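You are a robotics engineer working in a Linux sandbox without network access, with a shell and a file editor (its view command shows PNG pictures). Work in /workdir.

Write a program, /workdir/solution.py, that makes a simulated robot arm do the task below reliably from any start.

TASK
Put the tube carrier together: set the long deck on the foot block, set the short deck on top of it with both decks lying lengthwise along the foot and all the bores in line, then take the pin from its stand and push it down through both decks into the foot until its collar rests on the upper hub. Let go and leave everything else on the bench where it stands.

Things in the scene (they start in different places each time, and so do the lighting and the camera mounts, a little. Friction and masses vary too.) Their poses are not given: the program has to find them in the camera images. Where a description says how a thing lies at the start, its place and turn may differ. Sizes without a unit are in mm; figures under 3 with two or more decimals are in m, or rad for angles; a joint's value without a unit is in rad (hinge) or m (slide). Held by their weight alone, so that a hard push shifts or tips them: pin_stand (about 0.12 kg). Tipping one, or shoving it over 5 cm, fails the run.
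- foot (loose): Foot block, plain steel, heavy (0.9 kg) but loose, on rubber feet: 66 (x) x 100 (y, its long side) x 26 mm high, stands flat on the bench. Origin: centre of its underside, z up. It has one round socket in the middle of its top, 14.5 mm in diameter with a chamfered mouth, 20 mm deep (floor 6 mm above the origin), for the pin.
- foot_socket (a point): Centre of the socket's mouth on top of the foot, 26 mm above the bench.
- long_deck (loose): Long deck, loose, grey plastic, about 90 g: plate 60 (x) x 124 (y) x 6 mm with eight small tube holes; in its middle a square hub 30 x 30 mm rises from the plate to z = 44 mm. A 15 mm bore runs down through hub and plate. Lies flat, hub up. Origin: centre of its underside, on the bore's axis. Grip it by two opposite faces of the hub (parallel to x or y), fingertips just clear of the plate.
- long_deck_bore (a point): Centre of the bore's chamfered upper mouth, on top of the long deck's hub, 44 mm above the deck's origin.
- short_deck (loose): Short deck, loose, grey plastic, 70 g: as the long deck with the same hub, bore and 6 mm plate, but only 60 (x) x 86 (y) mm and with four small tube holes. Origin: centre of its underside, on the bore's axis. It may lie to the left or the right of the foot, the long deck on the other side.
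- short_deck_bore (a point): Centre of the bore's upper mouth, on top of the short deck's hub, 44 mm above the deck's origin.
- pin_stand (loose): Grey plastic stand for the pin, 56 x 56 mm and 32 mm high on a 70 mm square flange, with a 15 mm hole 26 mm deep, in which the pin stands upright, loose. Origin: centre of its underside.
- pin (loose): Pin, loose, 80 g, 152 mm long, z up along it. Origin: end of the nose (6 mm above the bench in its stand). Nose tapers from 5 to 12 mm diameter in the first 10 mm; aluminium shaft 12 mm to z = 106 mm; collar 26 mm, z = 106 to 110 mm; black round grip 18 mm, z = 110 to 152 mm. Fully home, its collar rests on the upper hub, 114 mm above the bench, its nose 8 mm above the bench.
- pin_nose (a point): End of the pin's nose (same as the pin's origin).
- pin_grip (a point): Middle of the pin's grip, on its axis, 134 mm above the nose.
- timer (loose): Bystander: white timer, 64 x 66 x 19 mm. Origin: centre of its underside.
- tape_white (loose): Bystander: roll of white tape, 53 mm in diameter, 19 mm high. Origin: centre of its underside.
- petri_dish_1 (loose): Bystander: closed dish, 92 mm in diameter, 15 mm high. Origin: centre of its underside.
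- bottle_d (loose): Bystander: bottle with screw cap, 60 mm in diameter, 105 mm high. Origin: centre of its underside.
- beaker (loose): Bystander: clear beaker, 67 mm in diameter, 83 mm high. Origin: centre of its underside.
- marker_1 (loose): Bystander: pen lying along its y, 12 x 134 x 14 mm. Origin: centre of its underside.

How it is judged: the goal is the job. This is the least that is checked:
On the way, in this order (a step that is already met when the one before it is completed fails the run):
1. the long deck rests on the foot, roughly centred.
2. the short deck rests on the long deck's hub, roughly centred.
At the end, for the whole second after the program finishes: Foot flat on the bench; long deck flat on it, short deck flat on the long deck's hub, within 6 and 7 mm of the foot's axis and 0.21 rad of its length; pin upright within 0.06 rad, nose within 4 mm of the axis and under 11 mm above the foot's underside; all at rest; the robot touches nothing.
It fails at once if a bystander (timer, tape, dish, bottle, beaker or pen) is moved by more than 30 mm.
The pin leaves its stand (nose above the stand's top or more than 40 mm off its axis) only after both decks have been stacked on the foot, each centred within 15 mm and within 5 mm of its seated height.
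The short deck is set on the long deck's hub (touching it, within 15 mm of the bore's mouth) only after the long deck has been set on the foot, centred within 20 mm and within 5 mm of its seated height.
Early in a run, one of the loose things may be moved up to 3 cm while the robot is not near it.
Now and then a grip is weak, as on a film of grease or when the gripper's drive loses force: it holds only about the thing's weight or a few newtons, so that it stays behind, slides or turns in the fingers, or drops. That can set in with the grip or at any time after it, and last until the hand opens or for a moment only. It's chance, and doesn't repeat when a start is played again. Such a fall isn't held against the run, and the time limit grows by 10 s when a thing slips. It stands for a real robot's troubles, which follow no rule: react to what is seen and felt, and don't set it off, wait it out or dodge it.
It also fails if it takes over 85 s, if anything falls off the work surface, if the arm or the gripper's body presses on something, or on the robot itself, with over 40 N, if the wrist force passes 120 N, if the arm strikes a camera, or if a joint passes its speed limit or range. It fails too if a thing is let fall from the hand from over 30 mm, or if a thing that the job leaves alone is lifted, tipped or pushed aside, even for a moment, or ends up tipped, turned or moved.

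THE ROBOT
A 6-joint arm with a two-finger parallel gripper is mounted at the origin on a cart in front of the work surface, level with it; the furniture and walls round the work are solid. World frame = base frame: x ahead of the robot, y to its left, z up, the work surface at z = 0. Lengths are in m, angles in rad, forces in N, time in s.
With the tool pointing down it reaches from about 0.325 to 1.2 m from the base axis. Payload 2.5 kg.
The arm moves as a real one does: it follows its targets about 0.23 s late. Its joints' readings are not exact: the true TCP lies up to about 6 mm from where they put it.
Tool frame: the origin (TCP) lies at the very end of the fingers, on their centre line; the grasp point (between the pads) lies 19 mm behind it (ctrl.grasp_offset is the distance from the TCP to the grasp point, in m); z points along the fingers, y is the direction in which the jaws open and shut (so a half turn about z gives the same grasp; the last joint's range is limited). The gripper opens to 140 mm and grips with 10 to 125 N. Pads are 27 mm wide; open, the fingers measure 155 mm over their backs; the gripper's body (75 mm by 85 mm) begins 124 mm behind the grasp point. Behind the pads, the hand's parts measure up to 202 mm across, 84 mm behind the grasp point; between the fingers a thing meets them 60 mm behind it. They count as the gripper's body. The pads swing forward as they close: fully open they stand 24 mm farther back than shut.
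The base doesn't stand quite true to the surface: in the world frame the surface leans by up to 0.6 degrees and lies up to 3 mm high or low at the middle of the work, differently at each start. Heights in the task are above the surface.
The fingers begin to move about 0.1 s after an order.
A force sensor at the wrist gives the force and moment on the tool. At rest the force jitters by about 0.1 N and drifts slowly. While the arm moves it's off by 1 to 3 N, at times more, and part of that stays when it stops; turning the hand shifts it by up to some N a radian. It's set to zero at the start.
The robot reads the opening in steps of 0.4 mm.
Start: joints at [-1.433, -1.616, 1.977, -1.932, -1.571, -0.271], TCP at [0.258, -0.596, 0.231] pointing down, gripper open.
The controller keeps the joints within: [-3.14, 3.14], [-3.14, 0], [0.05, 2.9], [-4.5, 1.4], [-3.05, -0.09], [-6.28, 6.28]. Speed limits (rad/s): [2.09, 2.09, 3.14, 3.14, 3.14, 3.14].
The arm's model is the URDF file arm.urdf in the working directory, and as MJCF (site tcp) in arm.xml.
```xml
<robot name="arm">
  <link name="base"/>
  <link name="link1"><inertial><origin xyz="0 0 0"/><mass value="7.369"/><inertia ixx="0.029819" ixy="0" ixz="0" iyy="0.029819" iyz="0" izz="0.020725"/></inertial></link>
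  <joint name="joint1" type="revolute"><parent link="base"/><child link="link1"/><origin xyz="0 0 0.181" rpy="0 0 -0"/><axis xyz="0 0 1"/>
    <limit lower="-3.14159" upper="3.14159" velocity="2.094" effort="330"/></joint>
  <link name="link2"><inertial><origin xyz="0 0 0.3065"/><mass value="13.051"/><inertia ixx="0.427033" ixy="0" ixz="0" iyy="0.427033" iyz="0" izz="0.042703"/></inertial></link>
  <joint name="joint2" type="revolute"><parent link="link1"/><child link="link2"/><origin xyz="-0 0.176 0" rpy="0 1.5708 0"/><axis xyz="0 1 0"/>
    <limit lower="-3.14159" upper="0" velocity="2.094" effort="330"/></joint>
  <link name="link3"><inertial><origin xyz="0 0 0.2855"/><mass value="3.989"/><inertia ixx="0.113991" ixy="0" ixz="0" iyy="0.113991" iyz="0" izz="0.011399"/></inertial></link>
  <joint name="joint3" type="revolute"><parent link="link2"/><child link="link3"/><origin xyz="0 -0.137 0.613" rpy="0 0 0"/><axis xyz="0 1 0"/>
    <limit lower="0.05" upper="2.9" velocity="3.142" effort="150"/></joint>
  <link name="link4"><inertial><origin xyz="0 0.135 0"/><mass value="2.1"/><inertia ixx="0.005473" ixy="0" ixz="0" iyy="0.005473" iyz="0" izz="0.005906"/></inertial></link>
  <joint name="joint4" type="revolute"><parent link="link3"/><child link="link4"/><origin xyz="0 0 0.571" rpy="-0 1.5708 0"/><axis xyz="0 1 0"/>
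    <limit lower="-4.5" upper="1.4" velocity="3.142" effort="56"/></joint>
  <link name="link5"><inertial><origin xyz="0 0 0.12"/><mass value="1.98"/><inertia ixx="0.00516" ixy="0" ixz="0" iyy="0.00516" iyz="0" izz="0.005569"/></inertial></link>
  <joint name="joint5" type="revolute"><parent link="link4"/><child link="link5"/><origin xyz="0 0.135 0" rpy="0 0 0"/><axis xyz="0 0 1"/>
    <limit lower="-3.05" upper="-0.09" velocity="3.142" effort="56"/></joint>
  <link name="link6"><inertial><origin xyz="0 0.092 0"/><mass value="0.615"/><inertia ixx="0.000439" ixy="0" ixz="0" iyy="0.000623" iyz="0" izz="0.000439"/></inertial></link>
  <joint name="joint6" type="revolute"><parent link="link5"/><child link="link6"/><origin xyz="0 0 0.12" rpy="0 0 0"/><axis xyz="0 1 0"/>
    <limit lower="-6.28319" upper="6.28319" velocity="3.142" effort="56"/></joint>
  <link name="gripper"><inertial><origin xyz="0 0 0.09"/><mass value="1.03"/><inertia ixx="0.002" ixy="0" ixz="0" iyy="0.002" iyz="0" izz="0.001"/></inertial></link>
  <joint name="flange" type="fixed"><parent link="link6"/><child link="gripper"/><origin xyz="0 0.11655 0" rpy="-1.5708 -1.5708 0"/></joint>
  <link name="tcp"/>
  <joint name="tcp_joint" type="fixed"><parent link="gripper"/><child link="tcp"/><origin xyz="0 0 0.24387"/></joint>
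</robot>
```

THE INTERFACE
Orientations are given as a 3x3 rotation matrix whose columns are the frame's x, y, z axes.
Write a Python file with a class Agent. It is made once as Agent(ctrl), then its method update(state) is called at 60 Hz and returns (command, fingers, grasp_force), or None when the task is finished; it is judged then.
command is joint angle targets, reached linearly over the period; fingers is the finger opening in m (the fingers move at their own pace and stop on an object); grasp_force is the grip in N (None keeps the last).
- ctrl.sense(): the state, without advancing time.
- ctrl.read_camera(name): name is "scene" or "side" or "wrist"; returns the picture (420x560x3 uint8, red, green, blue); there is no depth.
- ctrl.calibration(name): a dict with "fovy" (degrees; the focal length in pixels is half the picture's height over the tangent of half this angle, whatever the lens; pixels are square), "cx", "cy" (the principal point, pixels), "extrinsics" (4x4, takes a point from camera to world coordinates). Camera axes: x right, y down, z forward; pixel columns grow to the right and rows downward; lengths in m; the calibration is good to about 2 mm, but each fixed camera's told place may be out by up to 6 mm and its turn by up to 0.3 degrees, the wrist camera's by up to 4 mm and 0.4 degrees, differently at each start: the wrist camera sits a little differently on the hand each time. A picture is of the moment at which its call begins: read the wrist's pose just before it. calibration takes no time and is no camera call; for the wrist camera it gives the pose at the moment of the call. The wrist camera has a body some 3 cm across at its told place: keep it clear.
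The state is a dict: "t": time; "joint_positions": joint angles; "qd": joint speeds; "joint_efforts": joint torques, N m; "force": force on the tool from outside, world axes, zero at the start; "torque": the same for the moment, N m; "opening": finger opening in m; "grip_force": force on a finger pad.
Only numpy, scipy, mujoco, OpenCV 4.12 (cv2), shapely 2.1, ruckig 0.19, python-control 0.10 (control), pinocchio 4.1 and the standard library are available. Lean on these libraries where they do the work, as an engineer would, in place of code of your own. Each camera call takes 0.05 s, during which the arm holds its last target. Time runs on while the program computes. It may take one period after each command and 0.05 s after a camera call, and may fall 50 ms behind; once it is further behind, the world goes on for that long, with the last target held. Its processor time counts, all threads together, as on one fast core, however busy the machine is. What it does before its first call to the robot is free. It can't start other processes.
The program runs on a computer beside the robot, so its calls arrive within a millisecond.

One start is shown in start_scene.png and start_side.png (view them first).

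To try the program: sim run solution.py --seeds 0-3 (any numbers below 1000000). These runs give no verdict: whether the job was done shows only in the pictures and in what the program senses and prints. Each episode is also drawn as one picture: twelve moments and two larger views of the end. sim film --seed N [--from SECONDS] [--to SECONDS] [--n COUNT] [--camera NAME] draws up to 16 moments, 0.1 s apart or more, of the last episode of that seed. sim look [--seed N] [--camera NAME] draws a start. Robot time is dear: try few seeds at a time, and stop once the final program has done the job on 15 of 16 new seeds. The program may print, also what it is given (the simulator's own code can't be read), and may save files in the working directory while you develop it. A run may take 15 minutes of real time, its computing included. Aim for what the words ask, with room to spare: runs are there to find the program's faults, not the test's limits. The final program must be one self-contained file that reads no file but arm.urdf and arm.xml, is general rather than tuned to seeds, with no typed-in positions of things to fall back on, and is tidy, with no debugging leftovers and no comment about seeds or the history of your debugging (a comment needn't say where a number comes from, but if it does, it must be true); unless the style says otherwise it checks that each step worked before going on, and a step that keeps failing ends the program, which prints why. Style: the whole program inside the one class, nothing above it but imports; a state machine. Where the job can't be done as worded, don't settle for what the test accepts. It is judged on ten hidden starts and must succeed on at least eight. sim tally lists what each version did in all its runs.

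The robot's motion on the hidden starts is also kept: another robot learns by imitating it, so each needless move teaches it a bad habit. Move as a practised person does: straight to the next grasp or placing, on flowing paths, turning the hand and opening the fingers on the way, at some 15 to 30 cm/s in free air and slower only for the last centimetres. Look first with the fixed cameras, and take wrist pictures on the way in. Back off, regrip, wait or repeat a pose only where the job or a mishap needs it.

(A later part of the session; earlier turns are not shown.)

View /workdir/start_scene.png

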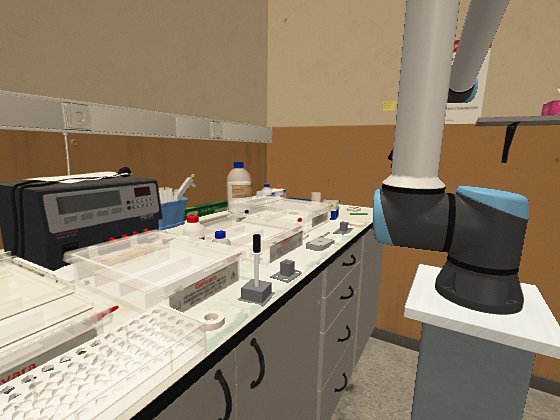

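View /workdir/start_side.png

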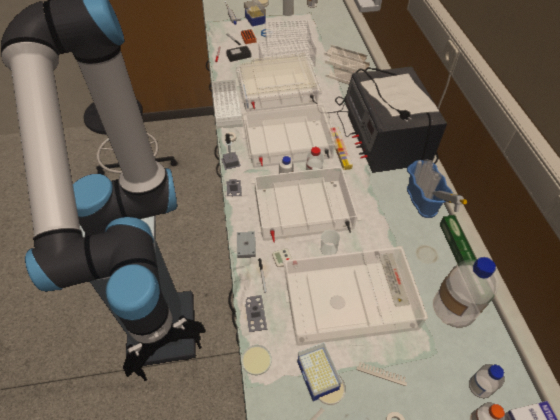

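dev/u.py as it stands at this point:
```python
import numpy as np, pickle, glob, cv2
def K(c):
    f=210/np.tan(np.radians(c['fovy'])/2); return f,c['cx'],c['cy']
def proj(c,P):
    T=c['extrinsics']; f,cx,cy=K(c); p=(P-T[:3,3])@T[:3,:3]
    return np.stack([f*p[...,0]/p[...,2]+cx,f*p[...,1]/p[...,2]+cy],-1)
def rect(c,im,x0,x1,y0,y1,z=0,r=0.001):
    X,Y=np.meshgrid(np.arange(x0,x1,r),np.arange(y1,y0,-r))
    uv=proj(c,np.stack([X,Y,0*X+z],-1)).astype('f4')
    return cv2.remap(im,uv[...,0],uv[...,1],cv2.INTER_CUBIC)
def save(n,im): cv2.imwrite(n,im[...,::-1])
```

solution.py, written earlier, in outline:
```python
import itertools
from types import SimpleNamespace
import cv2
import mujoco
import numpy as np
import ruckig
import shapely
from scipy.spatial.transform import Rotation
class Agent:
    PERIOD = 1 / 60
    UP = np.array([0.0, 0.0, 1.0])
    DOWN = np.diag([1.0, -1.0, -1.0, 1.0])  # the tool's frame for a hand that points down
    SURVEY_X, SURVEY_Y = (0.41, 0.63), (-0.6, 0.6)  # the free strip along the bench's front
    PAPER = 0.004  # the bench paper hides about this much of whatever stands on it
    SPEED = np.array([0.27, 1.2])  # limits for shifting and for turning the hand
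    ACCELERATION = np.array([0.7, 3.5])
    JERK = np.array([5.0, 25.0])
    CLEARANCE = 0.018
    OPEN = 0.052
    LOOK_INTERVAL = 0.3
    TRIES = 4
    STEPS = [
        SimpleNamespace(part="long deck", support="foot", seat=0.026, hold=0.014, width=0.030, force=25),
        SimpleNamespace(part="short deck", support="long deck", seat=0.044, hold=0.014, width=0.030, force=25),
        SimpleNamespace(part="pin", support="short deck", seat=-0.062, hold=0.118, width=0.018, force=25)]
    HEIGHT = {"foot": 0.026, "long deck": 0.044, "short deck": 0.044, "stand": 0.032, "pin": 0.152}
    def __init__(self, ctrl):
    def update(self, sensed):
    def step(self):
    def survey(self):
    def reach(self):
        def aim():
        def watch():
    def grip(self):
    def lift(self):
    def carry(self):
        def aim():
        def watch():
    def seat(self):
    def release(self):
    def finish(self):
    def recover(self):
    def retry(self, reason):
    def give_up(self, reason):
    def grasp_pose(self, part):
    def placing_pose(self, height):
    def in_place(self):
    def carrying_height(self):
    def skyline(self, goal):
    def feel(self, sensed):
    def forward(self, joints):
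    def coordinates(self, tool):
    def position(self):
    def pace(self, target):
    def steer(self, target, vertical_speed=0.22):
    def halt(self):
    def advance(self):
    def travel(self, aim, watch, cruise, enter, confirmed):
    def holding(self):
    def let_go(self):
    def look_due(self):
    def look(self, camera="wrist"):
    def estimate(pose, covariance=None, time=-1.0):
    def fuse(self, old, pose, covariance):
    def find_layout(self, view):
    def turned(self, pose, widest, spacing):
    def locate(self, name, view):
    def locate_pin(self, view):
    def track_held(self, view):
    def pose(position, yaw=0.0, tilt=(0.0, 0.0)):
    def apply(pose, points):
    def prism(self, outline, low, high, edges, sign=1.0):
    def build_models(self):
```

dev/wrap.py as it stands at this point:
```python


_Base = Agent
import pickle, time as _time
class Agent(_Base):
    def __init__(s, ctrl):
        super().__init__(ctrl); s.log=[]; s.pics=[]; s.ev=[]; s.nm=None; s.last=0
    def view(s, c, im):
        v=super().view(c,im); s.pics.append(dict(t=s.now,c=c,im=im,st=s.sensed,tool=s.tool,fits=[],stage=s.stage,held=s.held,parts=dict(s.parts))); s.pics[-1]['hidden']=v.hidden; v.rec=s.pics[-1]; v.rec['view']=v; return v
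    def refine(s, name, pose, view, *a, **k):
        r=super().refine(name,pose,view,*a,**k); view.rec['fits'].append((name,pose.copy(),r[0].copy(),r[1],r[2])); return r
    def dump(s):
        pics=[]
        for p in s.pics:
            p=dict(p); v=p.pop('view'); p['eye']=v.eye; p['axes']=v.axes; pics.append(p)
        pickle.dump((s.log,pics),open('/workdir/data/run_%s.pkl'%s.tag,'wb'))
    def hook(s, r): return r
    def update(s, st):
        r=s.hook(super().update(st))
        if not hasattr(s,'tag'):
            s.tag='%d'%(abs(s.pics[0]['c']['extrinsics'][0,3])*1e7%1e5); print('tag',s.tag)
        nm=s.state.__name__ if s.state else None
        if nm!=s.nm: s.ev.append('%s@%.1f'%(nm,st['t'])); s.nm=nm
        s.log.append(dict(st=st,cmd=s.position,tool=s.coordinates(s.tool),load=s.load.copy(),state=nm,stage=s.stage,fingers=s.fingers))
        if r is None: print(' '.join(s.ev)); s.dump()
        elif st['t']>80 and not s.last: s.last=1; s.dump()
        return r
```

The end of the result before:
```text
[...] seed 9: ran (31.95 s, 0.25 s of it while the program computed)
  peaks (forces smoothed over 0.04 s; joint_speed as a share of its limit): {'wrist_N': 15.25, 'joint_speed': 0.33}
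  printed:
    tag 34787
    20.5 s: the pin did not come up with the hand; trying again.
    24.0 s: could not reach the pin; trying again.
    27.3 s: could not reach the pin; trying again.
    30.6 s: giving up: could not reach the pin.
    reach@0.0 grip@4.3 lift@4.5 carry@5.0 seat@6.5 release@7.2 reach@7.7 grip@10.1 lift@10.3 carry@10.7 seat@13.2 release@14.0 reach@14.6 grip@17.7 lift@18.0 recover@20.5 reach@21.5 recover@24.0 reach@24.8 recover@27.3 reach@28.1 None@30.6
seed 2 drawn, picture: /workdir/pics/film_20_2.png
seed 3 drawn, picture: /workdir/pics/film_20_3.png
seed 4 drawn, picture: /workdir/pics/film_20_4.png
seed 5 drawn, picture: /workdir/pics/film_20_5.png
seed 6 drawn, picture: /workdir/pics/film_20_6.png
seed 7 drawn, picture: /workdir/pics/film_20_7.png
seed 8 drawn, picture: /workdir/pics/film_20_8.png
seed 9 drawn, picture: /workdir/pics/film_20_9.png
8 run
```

```bash
cd /workdir; for a in "70732 13 20" "19925 14 20" "31114 14 20" "90448 17 22" "34787 16 24" "65592 12 16" "91172 16 20"; do echo == $a; python dev/show.py $a; cp /tmp/a.png /tmp/a_${a%% *}.png; done
```

View /tmp/a_34787.png

```text
== 70732 13 20
13.7 | stand 0.90 [478.7 381.6   0.5] [ 0.   0.  25.5] | pin 0.57 [479.  381.9   6.4] [ 0.5 -4.9  0. ] 
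14.0 | stand 0.89 [478.2 381.3   0.9] [ 0.   0.  25.3] | pin 0.56 [478.5 381.8   7.1] [ 0.9 -4.8  0. ] 
14.3 | stand 0.30 [477.2 376.2   3.8] [ 0.   0.  34.1] 
14.6 | stand 0.60 [480.8 374.8   2.5] [ 0. -0. 25.] | pin 0.54 [480.6 376.    8.6] [-0.6 -5.8 -0. ] 
14.9 | stand 0.60 [480.8 375.    2.2] [ 0.  -0.  25.3] | pin 0.53 [480.6 376.1   8.4] [-0.5 -5.8 -0. ] 
15.9 | H:pin 0.79 [  -2.3   -1.  -121.8] [ 0.1  0.7 -0. ] 
16.2 | H:pin 0.82 [  -3.9   -0.7 -129.4] [ 0.2  0.5 -0. ] 
16.5 | H:pin 0.92 [  -4.5   -0.5 -133.3] [ 0.3  0.3 -0. ] 
16.8 | H:pin 0.89 [  -5.1   -0.6 -135.9] [ 0.2  0.3 -0. ] 
17.1 | H:pin 0.92 [  -5.5   -0.6 -137.9] [ 0.2  0.3 -0. ] 
17.4 | H:pin 0.92 [  -5.9   -0.6 -139.5] [ 0.2  0.2 -0. ] | short deck 0.70 [486.8 -63.   72.5] [  0.   -0.  -13.9] 
17.7 | H:pin 0.89 [  -6.2   -0.5 -141. ] [ 0.2  0.2 -0. ] | short deck 0.71 [487.4 -63.3  73. ] [  0.   -0.1 -14.2] 
18.0 | H:pin 0.78 [  -6.3   -0.8 -142.2] [ 0.1  0.  -0. ] | short deck 0.62 [487.3 -63.3  71.3] [  0.   -0.1 -14.1] 
18.3 | H:pin 0.57 [  -5.4   -0.9 -143.2] [-0.  -0.5 -0. ] | short deck 0.65 [487.3 -62.7  70.4] [  0.   -0.1 -14.3] 
18.6 | H:pin 0.57 [  -5.4   -1.1 -144.4] [-0.2 -0.7 -0. ] | short deck 0.64 [487.3 -62.8  70.9] [  0.   -0.1 -14.2] 
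== 19925 14 20
14.3 | stand 0.85 [482.8 437.9   7.8] [ 0.   0.  24.1] | pin 0.64 [482.9 437.9  13.9] [-4.3 -0.4 -0. ] 
14.6 | stand 0.88 [483.1 437.6   9.1] [ 0.   0.  24.2] | pin 0.68 [482.9 438.2  14.3] [-4.  -0.3 -0. ] 
14.9 | stand 0.98 [483.  438.2   8. ] [ 0.   0.  23.9] | pin 0.77 [483.3 438.3  13.4] [-3.8 -0.7 -0. ] 
15.2 | stand 0.88 [483.2 438.2   9. ] [ 0.   0.  24.1] | pin 0.62 [483.  438.7  13.4] [-3.3  0.1  0. ] 
15.5 | stand 0.87 [483.4 438.2   9.2] [ 0.  0. 24.] | pin 0.67 [483.4 438.7  13.8] [-3.3 -0.7 -0. ] 
16.6 | H:pin 0.77 [  -0.8   -0.4 -122.1] [-0.1 -0.  -0. ] 
16.9 | H:pin 0.76 [  -1.4   -0.3 -125.7] [-0.2 -0.2 -0. ] 
17.2 | H:pin 0.95 [  -1.8   -0.2 -128.3] [-0.2 -0.3 -0. ] 
17.5 | H:pin 0.95 [  -1.4   -0.3 -125.7] [-0.2 -0.1 -0. ] 
17.8 | H:pin 0.89 [-2.300e+00 -1.000e-01 -1.298e+02] [-0.3 -0.3 -0. ] 
18.1 | H:pin 0.89 [  -3.1   -0.2 -134.4] [-0.3 -0.5 -0. ] | short deck 0.82 [480.7  27.9  76.2] [ 0.  -0.1 -8.5] 
18.4 | H:pin 0.89 [  -3.2   -0.5 -135.6] [-0.5 -0.6 -0. ] | short deck 0.59 [480.1  27.2  75.1] [ 0.1 -0.1 -8.2] 
18.8 | H:pin 0.68 [  -3.5   -0.4 -136.7] [-0.4 -0.6 -0. ] | short deck 0.56 [480.   27.2  74.8] [ 0.1 -0.1 -8.4] 
== 31114 14 20
14.1 | stand 0.96 [491.  447.3   3.1] [  0.   -0.  -14.8] | pin 0.67 [490.7 447.2   9.2] [-4.4  1.7 -0. ] 
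14.4 | stand 0.95 [490.9 447.4   3.3] [  0.   -0.  -14.8] | pin 0.59 [490.5 447.7   9.5] [-4.   1.6 -0. ] 
14.7 | stand 0.82 [490.7 447.7   3.6] [  0.   -0.  -14.5] | pin 0.64 [490.6 447.8   8.8] [-4.   1.2 -0. ] 
15.0 | stand 0.79 [490.8 448.2   4.3] [  0.   -0.  -14.6] | pin 0.61 [490.4 448.4   8.6] [-3.5  1.3  0. ] 
15.4 | stand 0.93 [490.4 447.9   1.2] [  0.1  -0.  -15. ] | pin 0.57 [490.1 448.    8.3] [-3.6  2.1  0. ] 
16.6 | H:pin 0.77 [  -0.6   -0.6 -122.3] [ 0.  -0.7 -0. ] 
19.6 | stand 0.86 [490.6 448.    2.6] [  0.1  -0.  -15.1] | pin 0.64 [490.4 448.2   8.6] [-4.2  2.1 -0. ] 
19.9 | stand 0.90 [490.5 448.1   2.5] [  0.1   0.  -15.1] | pin 0.64 [490.3 448.2   8.4] [-4.3  2.1  0. ] 
== 90448 17 22
17.5 | stand 0.83 [491.5 421.6   9.8] [  0.   0. -29.] | pin 0.60 [491.3 421.6  15.8] [1.3 3.8 0. ] 
17.8 | stand 0.81 [491.5 421.8   9.6] [  0.    0.  -28.5] | pin 0.53 [491.1 421.9  15.9] [1.7 3.9 0. ] 
18.1 | stand 0.86 [491.7 421.6  10.5] [  0.    0.  -28.9] | pin 0.75 [491.3 421.7  16. ] [ 1.9  3.7 -0. ] 
18.4 | stand 0.72 [491.9 421.7  10.8] [  0.1   0.1 -28.9] | pin 0.67 [491.2 421.3  16.2] [ 1.9  3.8 -0. ] 
18.7 | stand 0.70 [492.1 421.6  10.6] [  0.1   0.1 -28.8] | pin 0.67 [491.5 421.4  16.2] [ 1.9  3.7 -0. ] 
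19.7 | H:pin 0.71 [  -1.4   -0.9 -125.7] [ 0.2 -0.3  0. ] 
== 34787 16 24
16.1 | stand 0.94 [480.4 423.3  -0.5] [-0.  0. -6.] | pin 0.56 [480.1 423.4   5.9] [-4.2  3.3 -0. ] 
16.4 | stand 0.93 [480.3 423.    0.5] [-0.   0.  -6.1] | pin 0.54 [480.1 423.3   6.5] [-3.7  3.2 -0. ] 
16.7 | stand 0.84 [480.3 422.4   2.4] [-0.   0.  -5.8] | pin 0.58 [480.4 423.1   6.9] [-3.2  2.9  0. ] 
17.0 | stand 0.91 [480.2 422.5   2.2] [-0.   0.  -5.9] | pin 0.74 [479.8 422.6   7.5] [-2.8  3.2  0. ] 
17.3 | stand 0.90 [480.1 422.5   1.9] [-0.   0.  -5.9] | pin 0.66 [479.3 422.6   7.4] [-2.6  3.7  0. ] 
18.5 | H:pin 0.80 [  -0.6   -2.3 -122.3] [ 0.2 -0.5  0. ] 
21.5 | stand 0.89 [480.1 422.2   1.9] [-0.   0.  -5.9] | pin 0.12 [479.9 422.4   7.6] [-10.2  11.2  -0.1] 
21.8 | stand 0.89 [480.2 422.2   2.4] [-0.   0.  -5.9] | pin 0.11 [479.9 422.2   7.8] [-10.3  11.1  -0.1] 
22.1 | stand 0.93 [480.2 422.3   2.6] [-0.  0. -6.] | pin 0.14 [480.1 422.3   7.6] [-9.2 10.9 -0. ] 
22.4 | stand 0.94 [480.2 422.3   2.3] [-0.   0.  -5.9] | pin 0.07 [479.9 422.3   8. ] [-9.8 12.   0. ] 
22.7 | stand 0.94 [480.3 422.3   2.3] [-0.   0.1 -6. ] | pin 0.60 [479.5 422.5   8.1] [-7.4  8.4  0.1] 
23.0 | stand 0.94 [480.2 422.3   2.2] [-0.   0.1 -6. ] | pin 0.60 [479.4 422.5   8.2] [-7.4  8.4  0.1] 
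23.3 | stand 0.94 [480.3 422.3   2.3] [-0.   0.1 -5.9] | pin 0.60 [479.4 422.5   8.3] [-7.4  8.4  0.1] 
23.6 | stand 0.94 [480.2 422.3   2.2] [ 0.   0.1 -5.9] | pin 0.59 [479.4 422.5   8.3] [-7.4  8.4  0.1] 
23.9 | stand 0.94 [480.2 422.3   2.2] [ 0.   0.1 -5.9] | pin 0.60 [479.4 422.5   8.3] [-7.4  8.4  0.1] 
== 65592 12 16
12.2 | H:short deck 0.93 [ -0.1  -2.  -14.4] [-0.   0.1 -0. ] 
12.5 | H:short deck 0.94 [ -0.1  -2.  -14.5] [-0.   0.1 -0. ] | long deck 0.71 [494.6   2.8  27.3] [ 0.1 -0.1  2.5] 
12.8 | H:short deck 0.82 [ -0.1  -2.  -14.4] [ 0.   0.1 -0.2] | long deck 0.79 [494.9   2.8  28.4] [ 0.1 -0.2  2.6] 
13.1 | H:short deck 0.77 [ -0.   -1.9 -14.2] [ 0.2  0.1 -0.2] | long deck 0.56 [499.5   4.1  25.4] [ 0.1 -0.2  1.7] 
13.4 | H:short deck 0.70 [  0.   -2.1 -14. ] [ 0.1  0.1 -0.2] | long deck 0.80 [499.5   3.9  26.7] [ 0.1 -0.2  2.4] 
13.8 | H:short deck 0.71 [ -0.2  -2.1 -15.4] [-0.1 -0.1 -0.2] | long deck 0.77 [500.1   4.1  27. ] [ 0.1 -0.2  2.1] 
14.9 | short deck 0.24 [500.9   2.5  72. ] [-0.  -0.   9.7] 
15.8 | short deck 0.53 [499.9   3.9  73. ] [ 0.  -0.   0.8] 
== 91172 16 20
16.0 | stand 0.91 [479.5 392.4   1.2] [  0.    0.  -11.6] | pin 0.51 [479.3 392.6   7. ] [-3.   3.7 -0. ] 
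16.3 | stand 0.64 [ 4.787e+02  3.923e+02 -2.000e-01] [  0.    0.  -11.4] | pin 0.54 [479.  392.7   7. ] [-2.2  3.4  0. ] 
16.6 | stand 0.74 [479.  391.8   3.6] [  0.    0.  -11.6] | pin 0.69 [478.6 392.2   8. ] [-1.7  3.5  0. ] 
16.9 | stand 0.76 [479.1 391.7   3.5] [  0.    0.  -11.6] | pin 0.64 [478.4 391.7   8.4] [-1.7  3.8  0. ] 
18.1 | H:pin 0.72 [-6.000e-01 -1.000e-01 -1.222e+02] [-0.2 -0.2 -0. ]
```

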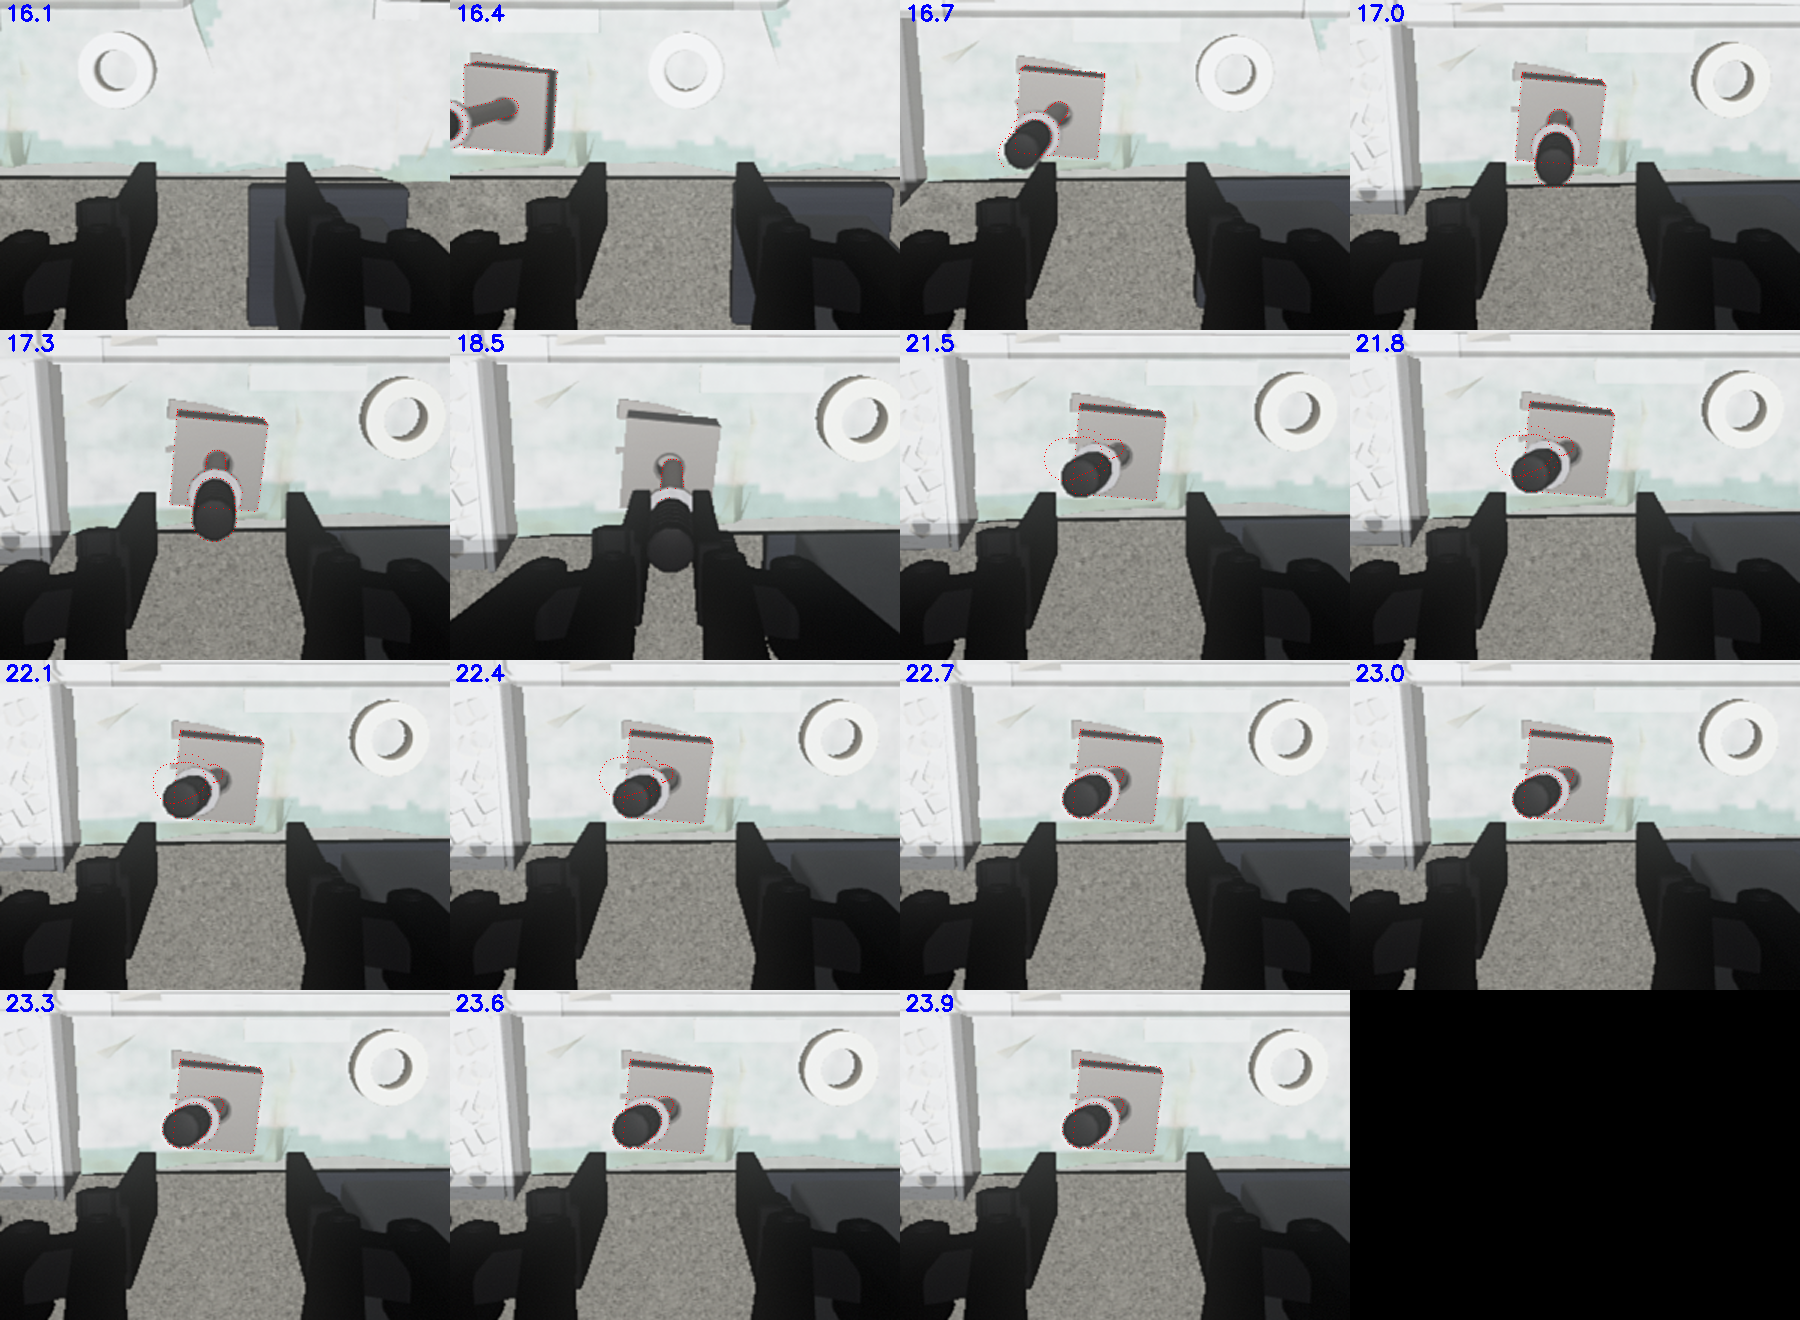

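```bash
cd /workdir; cat > dev/zoom.py <<'E'
from u import *
import sys; sys.path.insert(0,'/workdir'); import solution
A=solution.Agent(None)
o=[]
for a in sys.argv[1:]:
    tag,t=a.split(':')[:2]; t=float(t)
    log,pics=pickle.load(open('/workdir/data/run_%s.pkl'%tag,'rb'))
    q=min(pics,key=lambda q:abs(q['t']-t))
    v=A.view(q['c'],q['im']); v.eye=q['eye']; v.axes=q['axes']; v.hidden=q['hidden'][:2]
    c=A.project(v,A.apply(q['fits'][-1][2],np.array([0,0,.09 if 'pin' in q['fits'][-1][0] else .03]))) if q['fits'] else np.array([280,250])
    W=int(a.split(':')[2]) if a.count(':')>1 else 60; S=300/W
    M=np.array([[S,0,300-S*c[0]],[0,S,300-S*c[1]]]); im=cv2.warpAffine(q['im'],M,(600,600),flags=cv2.INTER_CUBIC)
    im=(255*(im/255.)**.7).astype('u1')
    for n,p0,p1,sh,cov in q['fits']:
        for u in A.edges(n,p1,v)[1]: cv2.circle(im,tuple(np.round(M@[*u,1]).astype(int)),1,(255,0,0),-1)
    cv2.putText(im,a,(5,20),0,.7,(0,0,255),2); o.append(im)
while len(o)%3: o.append(o[0]*0)
save('/tmp/a.png',np.vstack([np.hstack(o[i:i+3]) for i in range(0,len(o),3)]))
E
python dev/zoom.py 70732:14.0:90 70732:14.3 70732:14.9 70732:15.9 70732:17.1 34787:16.7 65592:12.8:140 65592:13.4:140 65592:14.9:110
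```

View /tmp/a.png

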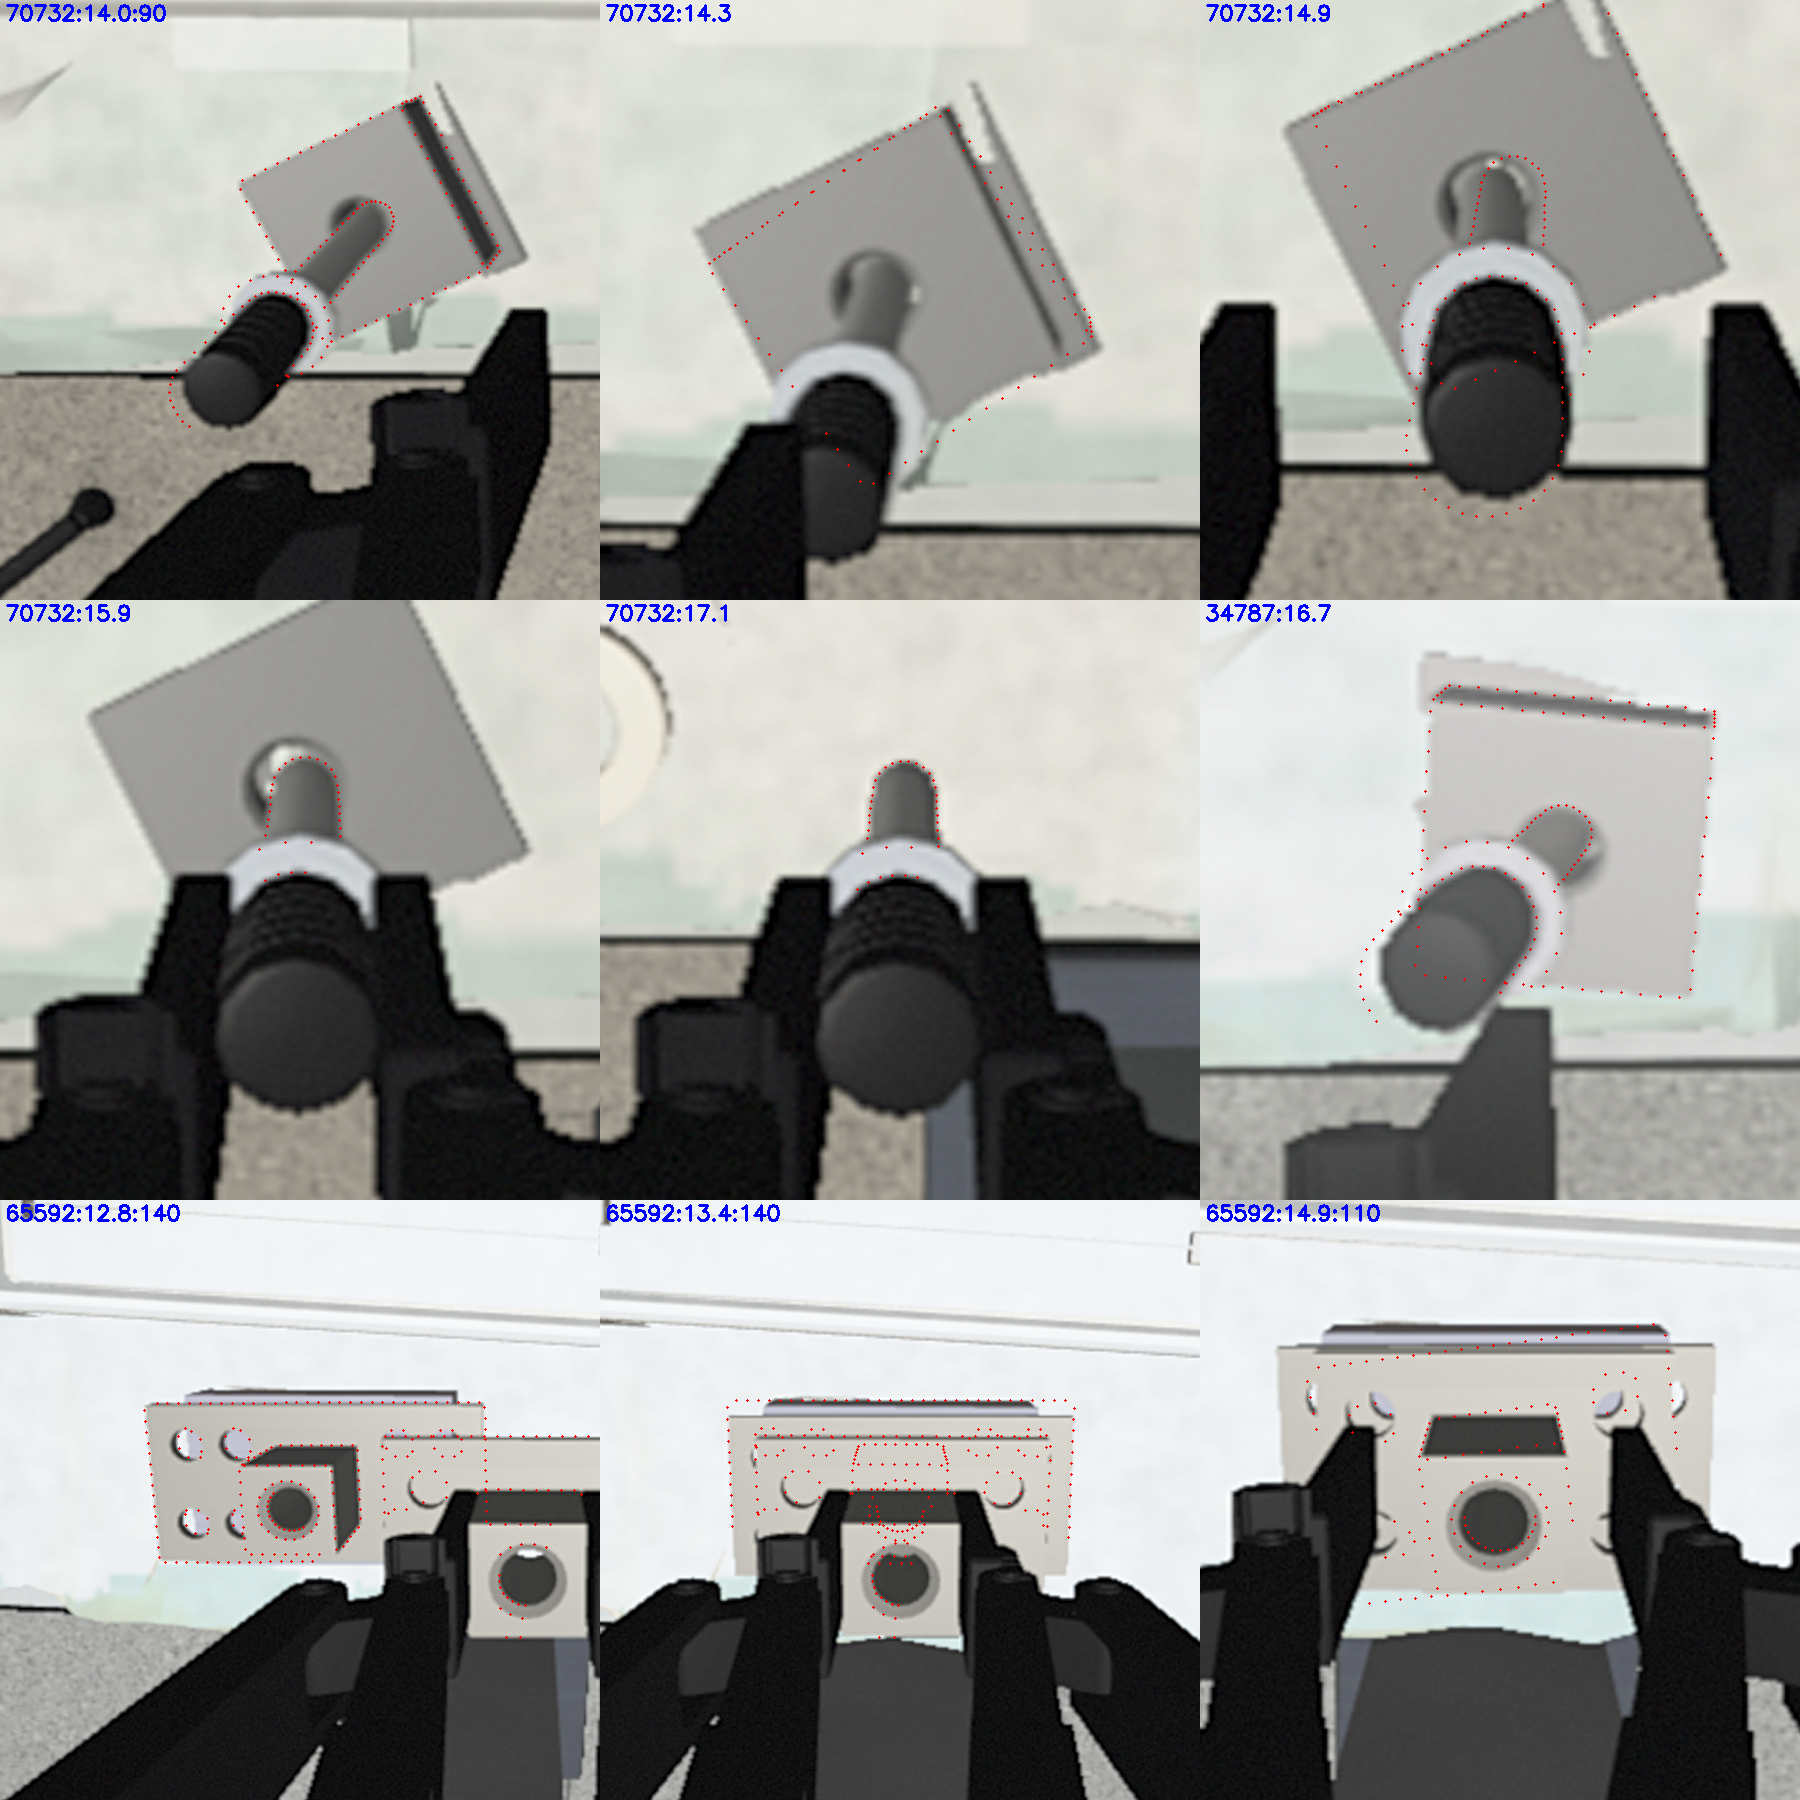

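```bash
cd /workdir; cat > dev/cal.py <<'E'
from u import *
import sys,itertools; sys.path.insert(0,'/workdir'); import solution
from types import SimpleNamespace as NS
A=solution.Agent(None)
def ring(r,n): a=np.arange(n)*2*np.pi/n; o=r/np.cos(np.pi/n); return np.c_[o*np.cos(a),o*np.sin(a)]
D=[]
for f in glob.glob('/workdir/data/run_*.pkl'):
    log,pics=pickle.load(open(f,'rb')); k=0
    for q in pics:
        if len(q['fits'])==2 and q['fits'][0][0]=='stand' and q['fits'][0][3]>.7 and q['fits'][1][3]>.5 and k<5:
            v=A.view(q['c'],q['im']); v.eye=q['eye']; v.axes=q['axes']; v.hidden=q['hidden'][:2]; D.append((v,q['fits'][1][2])); k+=1
print(len(D))
def ev(r,top,rb,zb,zc,rc):
    part=[[A.prism(ring(r,32),zb,top,['far rim','flank']),A.prism(ring(rb,32),zb,zb,['base'])],[A.prism(ring(rc,24),106,zc,['rim'],-1.)],[A.prism(ring(6,24),10,106,['base','flank'])]]
    rows=[np.vstack([p.rows for p in l]) for l in part]
    A.models['pin']=NS(rows=np.vstack(rows),hulls=[l[0].hull for l in part],layer=np.repeat(np.arange(3),[len(b) for b in rows]))
    return np.mean([A.refine('pin',p,v,[.001,.001,.002,.05,.05,.001])[1] for v,p in D])
for r in (8,8.25,8.5,8.75,9): print(r,[round(ev(r,top,r,110,110,13),3) for top in (146,148,149,150,151,152)])
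print([round(ev(8.5,150,rb,110,110,13),3) for rb in (7.5,8,8.5,9)])
print([round(ev(8.5,150,8.5,110,110,rc),3) for rc in (12,12.5,13,13.5)])
E
OMP_NUM_THREADS=1 python dev/cal.py
```

```text
43
8 [np.float64(0.571), np.float64(0.596), np.float64(0.618), np.float64(0.646), np.float64(0.65), np.float64(0.646)]
8.25 [np.float64(0.623), np.float64(0.67), np.float64(0.692), np.float64(0.696), np.float64(0.693), np.float64(0.676)]
8.5 [np.float64(0.692), np.float64(0.725), np.float64(0.731), np.float64(0.729), np.float64(0.72), np.float64(0.697)]
8.75 [np.float64(0.725), np.float64(0.74), np.float64(0.74), np.float64(0.731), np.float64(0.721), np.float64(0.685)]
9 [np.float64(0.728), np.float64(0.737), np.float64(0.73), np.float64(0.696), np.float64(0.658), np.float64(0.638)]
[np.float64(0.72), np.float64(0.756), np.float64(0.729), np.float64(0.669)]
[np.float64(0.657), np.float64(0.713), np.float64(0.729), np.float64(0.676)]
```

```bash
cd /workdir; cat > dev/grips.py <<'E'
from u import *
import sys,itertools
for f in (['/workdir/data/run_%s.pkl'%t for t in sys.argv[1:]] or sorted(glob.glob('/workdir/data/run_*.pkl'))):
    log,pics=pickle.load(open(f,'rb')); o=[]
    for k,g in itertools.groupby(log,lambda l:l['state'] in('lift','carry','seat')):
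        if k:
            g=list(g); o.append('%d:F%.0f/o%.0f'%(g[0]['stage'],min(l['st']['grip_force'] for l in g),min(l['st']['opening']*1e3 for l in g)))
    print(f[-9:-4],' '.join(o))
E
python dev/grips.py; sim tally
```

```text
19925 0:F25/o29 1:F24/o29 2:F26/o17
22698 0:F25/o29 1:F25/o29 2:F26/o17 2:F26/o17
31114 0:F25/o29 1:F24/o29 2:F26/o17 2:F26/o17
34787 0:F25/o29 1:F24/o29 2:F26/o17
55342 0:F25/o29 1:F25/o29 2:F25/o17 2:F26/o17 2:F26/o17 2:F26/o17
65592 0:F25/o29 1:F25/o29 1:F4/o29 2:F26/o17
70006 0:F25/o29 1:F25/o29 2:F25/o17
70732 0:F25/o29 1:F25/o29 2:F20/o17
90448 0:F25/o29 1:F25/o29 2:F26/o17 2:F26/o17 2:F26/o17 2:F26/o17
91172 0:F25/o29 1:F24/o29 2:F26/o17 2:F26/o17 2:F26/o17 2:F26/o17
version 1, dev/probe.py: 6 runs, on seeds 0-5; peak wrist force 0 N, highest fall 0 mm, largest shift of a thing to be left alone 0 mm
version 2, dev/fly.py: 2 runs, on seeds 0-1; peak wrist force 1 N, highest fall 0 mm, largest shift of a thing to be left alone 0 mm
version 3, dev/logged.py: 2 runs, on seeds 0-1; peak wrist force 42 N, highest fall 0 mm, largest shift of a thing to be left alone 0 mm
version 4, dev/logged.py: 2 runs, on seeds 0-1; peak wrist force 20 N, highest fall 0 mm, largest shift of a thing to be left alone 1 mm
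version 5, dev/logged.py: 8 runs, on seeds 2-9; peak wrist force 97 N, highest fall 3 mm, largest shift of a thing to be left alone 4 mm
The program as it stands hasn't run.
```

```bash
cd /workdir; python dev/show.py 65592 16.5 20.5; python - <<'E'
import pickle,numpy as np
log,pics=pickle.load(open('/workdir/data/run_65592.pkl','rb'))
for l in log:
    if 17<l['st']['t']<19.4: print('%.2f'%l['st']['t'],l['state'],'%.1f %.1f'%(l['st']['grip_force'],l['st']['opening']*1e3),np.round(l['load'],1),round(l['tool'][2]*1e3,1))
E
```

```text
16.7 | short deck 0.63 [500.    3.8  72.7] [ 0.  -0.1  1. ] 
17.6 | H:short deck 0.73 [ -0.5  -1.9 -14.8] [ 0.2  0.  -0.6] 
17.9 | H:short deck 0.57 [  0.   -1.8 -22.7] [ 0.2 -3.2 -0.1] | long deck 0.80 [500.    4.   26.5] [ 0.1 -0.2  2. ] 
19.8 | short deck 0.76 [500.5   3.6  72.1] [ 0. -0.  2.] 
17.02 grip 0.0 51.9 [0.3 0.3 0.5] 88.1
17.03 grip 0.0 51.9 [0.2 0.2 0.4] 87.9
17.05 grip 0.0 51.9 [0.1 0.  0.3] 87.8
17.07 grip 0.0 51.9 [ 0.1 -0.   0.3] 87.7
17.08 grip 0.0 51.9 [ 0.1 -0.   0.3] 87.6
17.10 grip 0.0 49.6 [ 0.1 -0.1  0.2] 87.5
17.12 grip 0.0 46.2 [ 0.  -0.2  0.1] 87.4
17.13 grip 0.0 42.1 [-0.  -0.1  0.1] 87.4
17.15 grip 0.0 38.0 [ 0.2 -0.2  0.2] 87.3
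17.17 grip 1.3 33.8 [0.3 0.1 0.8] 87.3
17.18 grip 7.4 29.7 [-0.3 -0.2  3.5] 87.2
17.20 lift 26.0 29.0 [-0.   0.2  3.9] 87.3
17.22 lift 26.2 29.0 [-0.5  0.4  4.3] 87.3
17.23 lift 26.2 29.0 [-1.   0.6  4.6] 87.3
17.25 lift 26.3 29.0 [-1.3  0.7  5.5] 87.3
17.27 lift 26.3 29.0 [-1.4  0.9  5.8] 87.3
17.28 lift 26.3 29.0 [-1.7  1.   6. ] 87.3
17.30 lift 26.3 29.0 [-1.8  0.9  6.3] 87.3
17.32 lift 26.3 29.0 [-2.   0.9  6.4] 87.3
17.33 lift 26.3 29.0 [-1.9  0.9  6.2] 87.3
17.35 lift 26.2 29.0 [-1.9  0.8  5.7] 87.3
17.37 lift 26.0 29.0 [-1.6  0.6  4.7] 87.4
17.38 lift 25.9 29.0 [-1.1  0.5  3.2] 87.4
17.40 lift 25.7 29.0 [-0.6  0.3  1.2] 87.4
17.42 lift 25.7 29.0 [-0.5  0.2  0. ] 87.5
17.43 lift 25.7 29.0 [-0.2  0.2 -0.6] 87.6
17.45 lift 25.7 29.0 [-0.2  0.1 -1. ] 87.9
17.47 lift 25.7 29.0 [-0.2  0.1 -1.4] 88.2
17.48 lift 25.7 29.0 [-0.1 -0.2 -1.3] 88.5
17.50 lift 25.7 29.0 [-0.1 -0.  -1.1] 89.0
17.52 lift 25.7 29.0 [ 0.1 -0.1 -1. ] 89.5
17.53 lift 25.7 29.0 [ 0.1 -0.  -1. ] 90.1
17.55 lift 25.7 29.0 [-0.1 -0.2 -0.6] 90.8
17.57 lift 25.7 29.0 [-0.3 -0.2 -0.8] 91.5
17.58 lift 25.7 29.0 [-0.2 -0.3 -0.7] 92.3
17.60 lift 25.7 29.0 [-0.2 -0.2 -0.7] 93.0
17.62 lift 25.7 29.0 [-0.4 -0.2 -0.7] 93.8
17.63 carry 25.7 29.0 [-0.4 -0.2 -0.7] 94.6
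17.70 carry 25.5 29.0 [-0.3 -0.2 -0.9] 97.6
17.72 carry 25.5 29.0 [ 0.1 -0.2 -0.9] 98.2
17.73 carry 25.5 29.0 [ 0.3  0.1 -0.8] 98.8
17.75 carry 17.8 29.3 [ 0.5  0.2 -1.2] 99.3
17.77 carry 10.5 29.7 [ 0.3  0.3 -1.1] 99.7
17.78 carry 6.9 29.7 [ 0.2  0.4 -1.1] 100.2
17.80 carry 5.3 29.7 [ 0.1  0.2 -0.8] 100.5
17.82 carry 4.8 29.7 [-0.1  0.  -0.6] 100.8
17.83 carry 4.5 29.7 [-0.1 -0.  -0.7] 101.1
17.85 carry 32.9 28.6 [-0.1 -0.3 -0.7] 101.4
17.87 carry 32.6 28.6 [-0.1 -0.4 -1. ] 101.6
17.88 carry 32.6 28.6 [ 0.1 -0.5 -0.8] 101.8
17.90 carry 32.6 28.6 [ 0.1 -0.5 -0.8] 102.0
17.92 carry 32.6 28.6 [ 0.4 -0.5 -0.7] 102.2
17.93 carry 32.6 28.6 [ 0.3 -0.6 -0.6] 102.3
18.00 carry 32.6 28.6 [ 0.3 -0.3 -0.6] 102.8
18.02 carry 32.6 28.6 [ 0.4 -0.  -0.2] 102.9
18.03 carry 32.6 28.6 [0.3 0.2 0. ] 102.9
18.05 carry 32.6 28.6 [0.4 0.4 0.1] 102.9
18.07 carry 32.6 28.6 [ 0.4  0.1 -0.1] 103.0
18.08 carry 32.6 28.6 [ 0.4  0.1 -0.1] 103.0
18.10 carry 32.6 28.6 [ 0.2  0.2 -0.2] 103.0
18.12 carry 32.6 28.6 [ 0.1  0.  -0.1] 103.0
18.13 carry 32.6 28.6 [-0.  -0.1 -0.2] 102.9
18.15 carry 32.6 28.6 [-0.2 -0.2 -0. ] 102.8
18.17 carry 32.6 28.6 [-0.3 -0.2  0. ] 102.7
18.18 carry 32.6 28.6 [-0.2 -0.1  0.1] 102.5
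18.20 carry 32.6 28.6 [-0.3 -0.2  0.3] 102.2
18.22 seat 32.6 28.6 [-0.5 -0.3  0.1] 101.9
18.23 seat 32.6 28.6 [-0.6 -0.2 -0. ] 101.6
18.25 seat 32.6 28.6 [-0.4 -0.  -0.4] 101.1
18.27 seat 32.6 28.6 [-0.4  0.1 -0.5] 100.7
18.28 seat 32.6 28.6 [-0.4  0.2 -0.6] 100.3
18.30 seat 32.6 28.6 [-0.6  0.2 -0.6] 99.9
18.32 seat 32.6 28.6 [-0.7  0.3 -0.4] 99.5
18.33 seat 32.6 28.6 [-0.6  0.4 -0.4] 99.2
18.35 seat 32.6 28.6 [-0.3  0.5 -0.2] 98.8
18.37 seat 32.6 28.6 [-0.4  0.4 -0.1] 98.5
18.38 seat 32.6 28.6 [-0.2  0.2 -0.2] 98.2
18.40 seat 32.6 28.6 [-0.2  0.1 -0.1] 97.9
18.42 seat 32.6 28.6 [ 0.1  0.1 -0. ] 97.7
18.43 seat 32.6 28.6 [ 0.3  0.1 -0.1] 97.5
18.45 seat 32.6 28.6 [ 0.3 -0.1 -0.1] 97.3
18.47 seat 32.6 28.6 [ 0.6 -0.  -0.3] 97.1
18.48 seat 32.6 28.6 [ 0.8 -0.5 -0.2] 96.9
18.50 seat 32.6 28.6 [ 0.8 -0.5 -0.2] 96.7
18.52 seat 32.6 28.6 [ 0.7 -0.6 -0.3] 96.5
18.53 seat 32.6 28.6 [ 0.7 -0.5 -0.5] 96.3
18.55 seat 32.6 28.6 [ 0.8 -0.1 -0.7] 96.1
18.57 seat 32.6 28.6 [ 0.8  0.1 -0.5] 95.9
18.58 seat 32.6 28.6 [ 0.8 -0.  -0.5] 95.8
18.60 seat 32.6 28.6 [ 0.8  0.1 -0.4] 95.7
18.62 seat 32.6 28.6 [ 0.4  0.2 -0. ] 95.6
18.63 seat 32.6 28.6 [ 0.1  0.2 -0.1] 95.5
18.65 seat 32.6 28.6 [ 0.1  0.  -0.2] 95.3
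18.67 seat 32.6 28.6 [ 0.1 -0.1 -0.4] 95.2
18.68 seat 32.6 28.6 [-0.  -0.  -0.3] 95.1
18.70 seat 32.6 28.6 [ 0.2  0.2 -0.2] 95.0
18.72 seat 32.6 28.6 [ 0.1  0.2 -0.1] 94.9
18.73 seat 32.6 28.6 [ 0.2  0.  -0. ] 94.8
18.75 seat 32.6 28.6 [ 0.2 -0.1 -0.2] 94.7
18.77 seat 32.6 28.6 [ 0.2 -0.  -0. ] 94.5
18.78 seat 32.6 28.6 [ 0.3  0.  -0.1] 94.4
18.80 seat 32.6 28.6 [ 0.1  0.1 -0.1] 94.3
18.82 seat 32.6 28.6 [ 0.2  0.1 -0.2] 94.2
18.83 seat 32.6 28.6 [ 0.   0.1 -0.1] 94.1
18.85 seat 32.6 28.6 [ 0.   0.1 -0.1] 94.0
18.87 seat 32.6 28.6 [ 0.1  0.1 -0.1] 93.9
18.88 seat 32.6 28.6 [-0.  0.  0.] 93.8
18.90 seat 32.6 28.6 [-0.   0.1 -0.1] 93.6
18.92 seat 32.6 28.6 [ 0.   0.1 -0.1] 93.5
18.93 seat 32.6 28.6 [ 0.1  0.1 -0.1] 93.4
18.95 seat 32.6 28.6 [ 0.1  0.2 -0.1] 93.3
18.97 seat 32.6 28.6 [ 0.   0.3 -0.1] 93.2
18.98 seat 32.6 28.6 [0.1 0.2 0. ] 93.1
19.00 seat 32.6 28.6 [ 0.1  0.1 -0.1] 93.0
19.02 seat 32.6 28.6 [ 0.1  0.3 -0.1] 92.8
19.03 seat 32.6 28.6 [ 0.1  0.3 -0. ] 92.7
19.05 seat 32.6 28.6 [-0.   0.2 -0.1] 92.6
19.07 seat 32.6 28.6 [-0.1  0.2 -0. ] 92.5
19.08 seat 32.6 28.6 [-0.1 -0.  -0.1] 92.4
19.10 seat 32.6 28.6 [-0.1 -0.1 -0.1] 92.3
19.12 seat 32.6 28.6 [-0.  -0.1 -0.2] 92.1
19.13 seat 32.6 28.6 [-0.   0.  -0.2] 92.0
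19.15 seat 32.6 28.6 [-0.1  0.1 -0.1] 91.9
19.17 seat 32.6 28.6 [-0.2 -0.  -0.1] 91.8
19.18 seat 32.6 28.6 [-0.2  0.3 -0.1] 91.7
19.20 seat 32.6 28.6 [-0.1  0.2  0. ] 91.6
19.22 seat 32.7 28.6 [-0.   0.2  0.6] 91.4
19.23 seat 33.0 28.6 [-0.3  0.3  2.4] 91.3
19.25 release 33.2 28.6 [-1.   0.4  4.5] 91.3
19.27 release 33.5 28.6 [-1.7  0.7  6.9] 91.2
19.28 release 33.7 28.6 [-2.6  1.2  9.2] 91.2
19.30 release 33.9 28.6 [-3.5  1.5 11.6] 91.2
19.32 release 34.1 28.6 [-4.3  1.8 13.7] 91.1
19.33 release 34.1 28.6 [-4.9  2.  14.7] 91.2
19.35 release 34.0 28.6 [-4.9  2.2 14.8] 91.2
19.37 release 0.0 30.8 [-2.6  1.2  7.8] 91.2
19.38 release 0.0 34.6 [-1.3  0.5  4.2] 91.1
```

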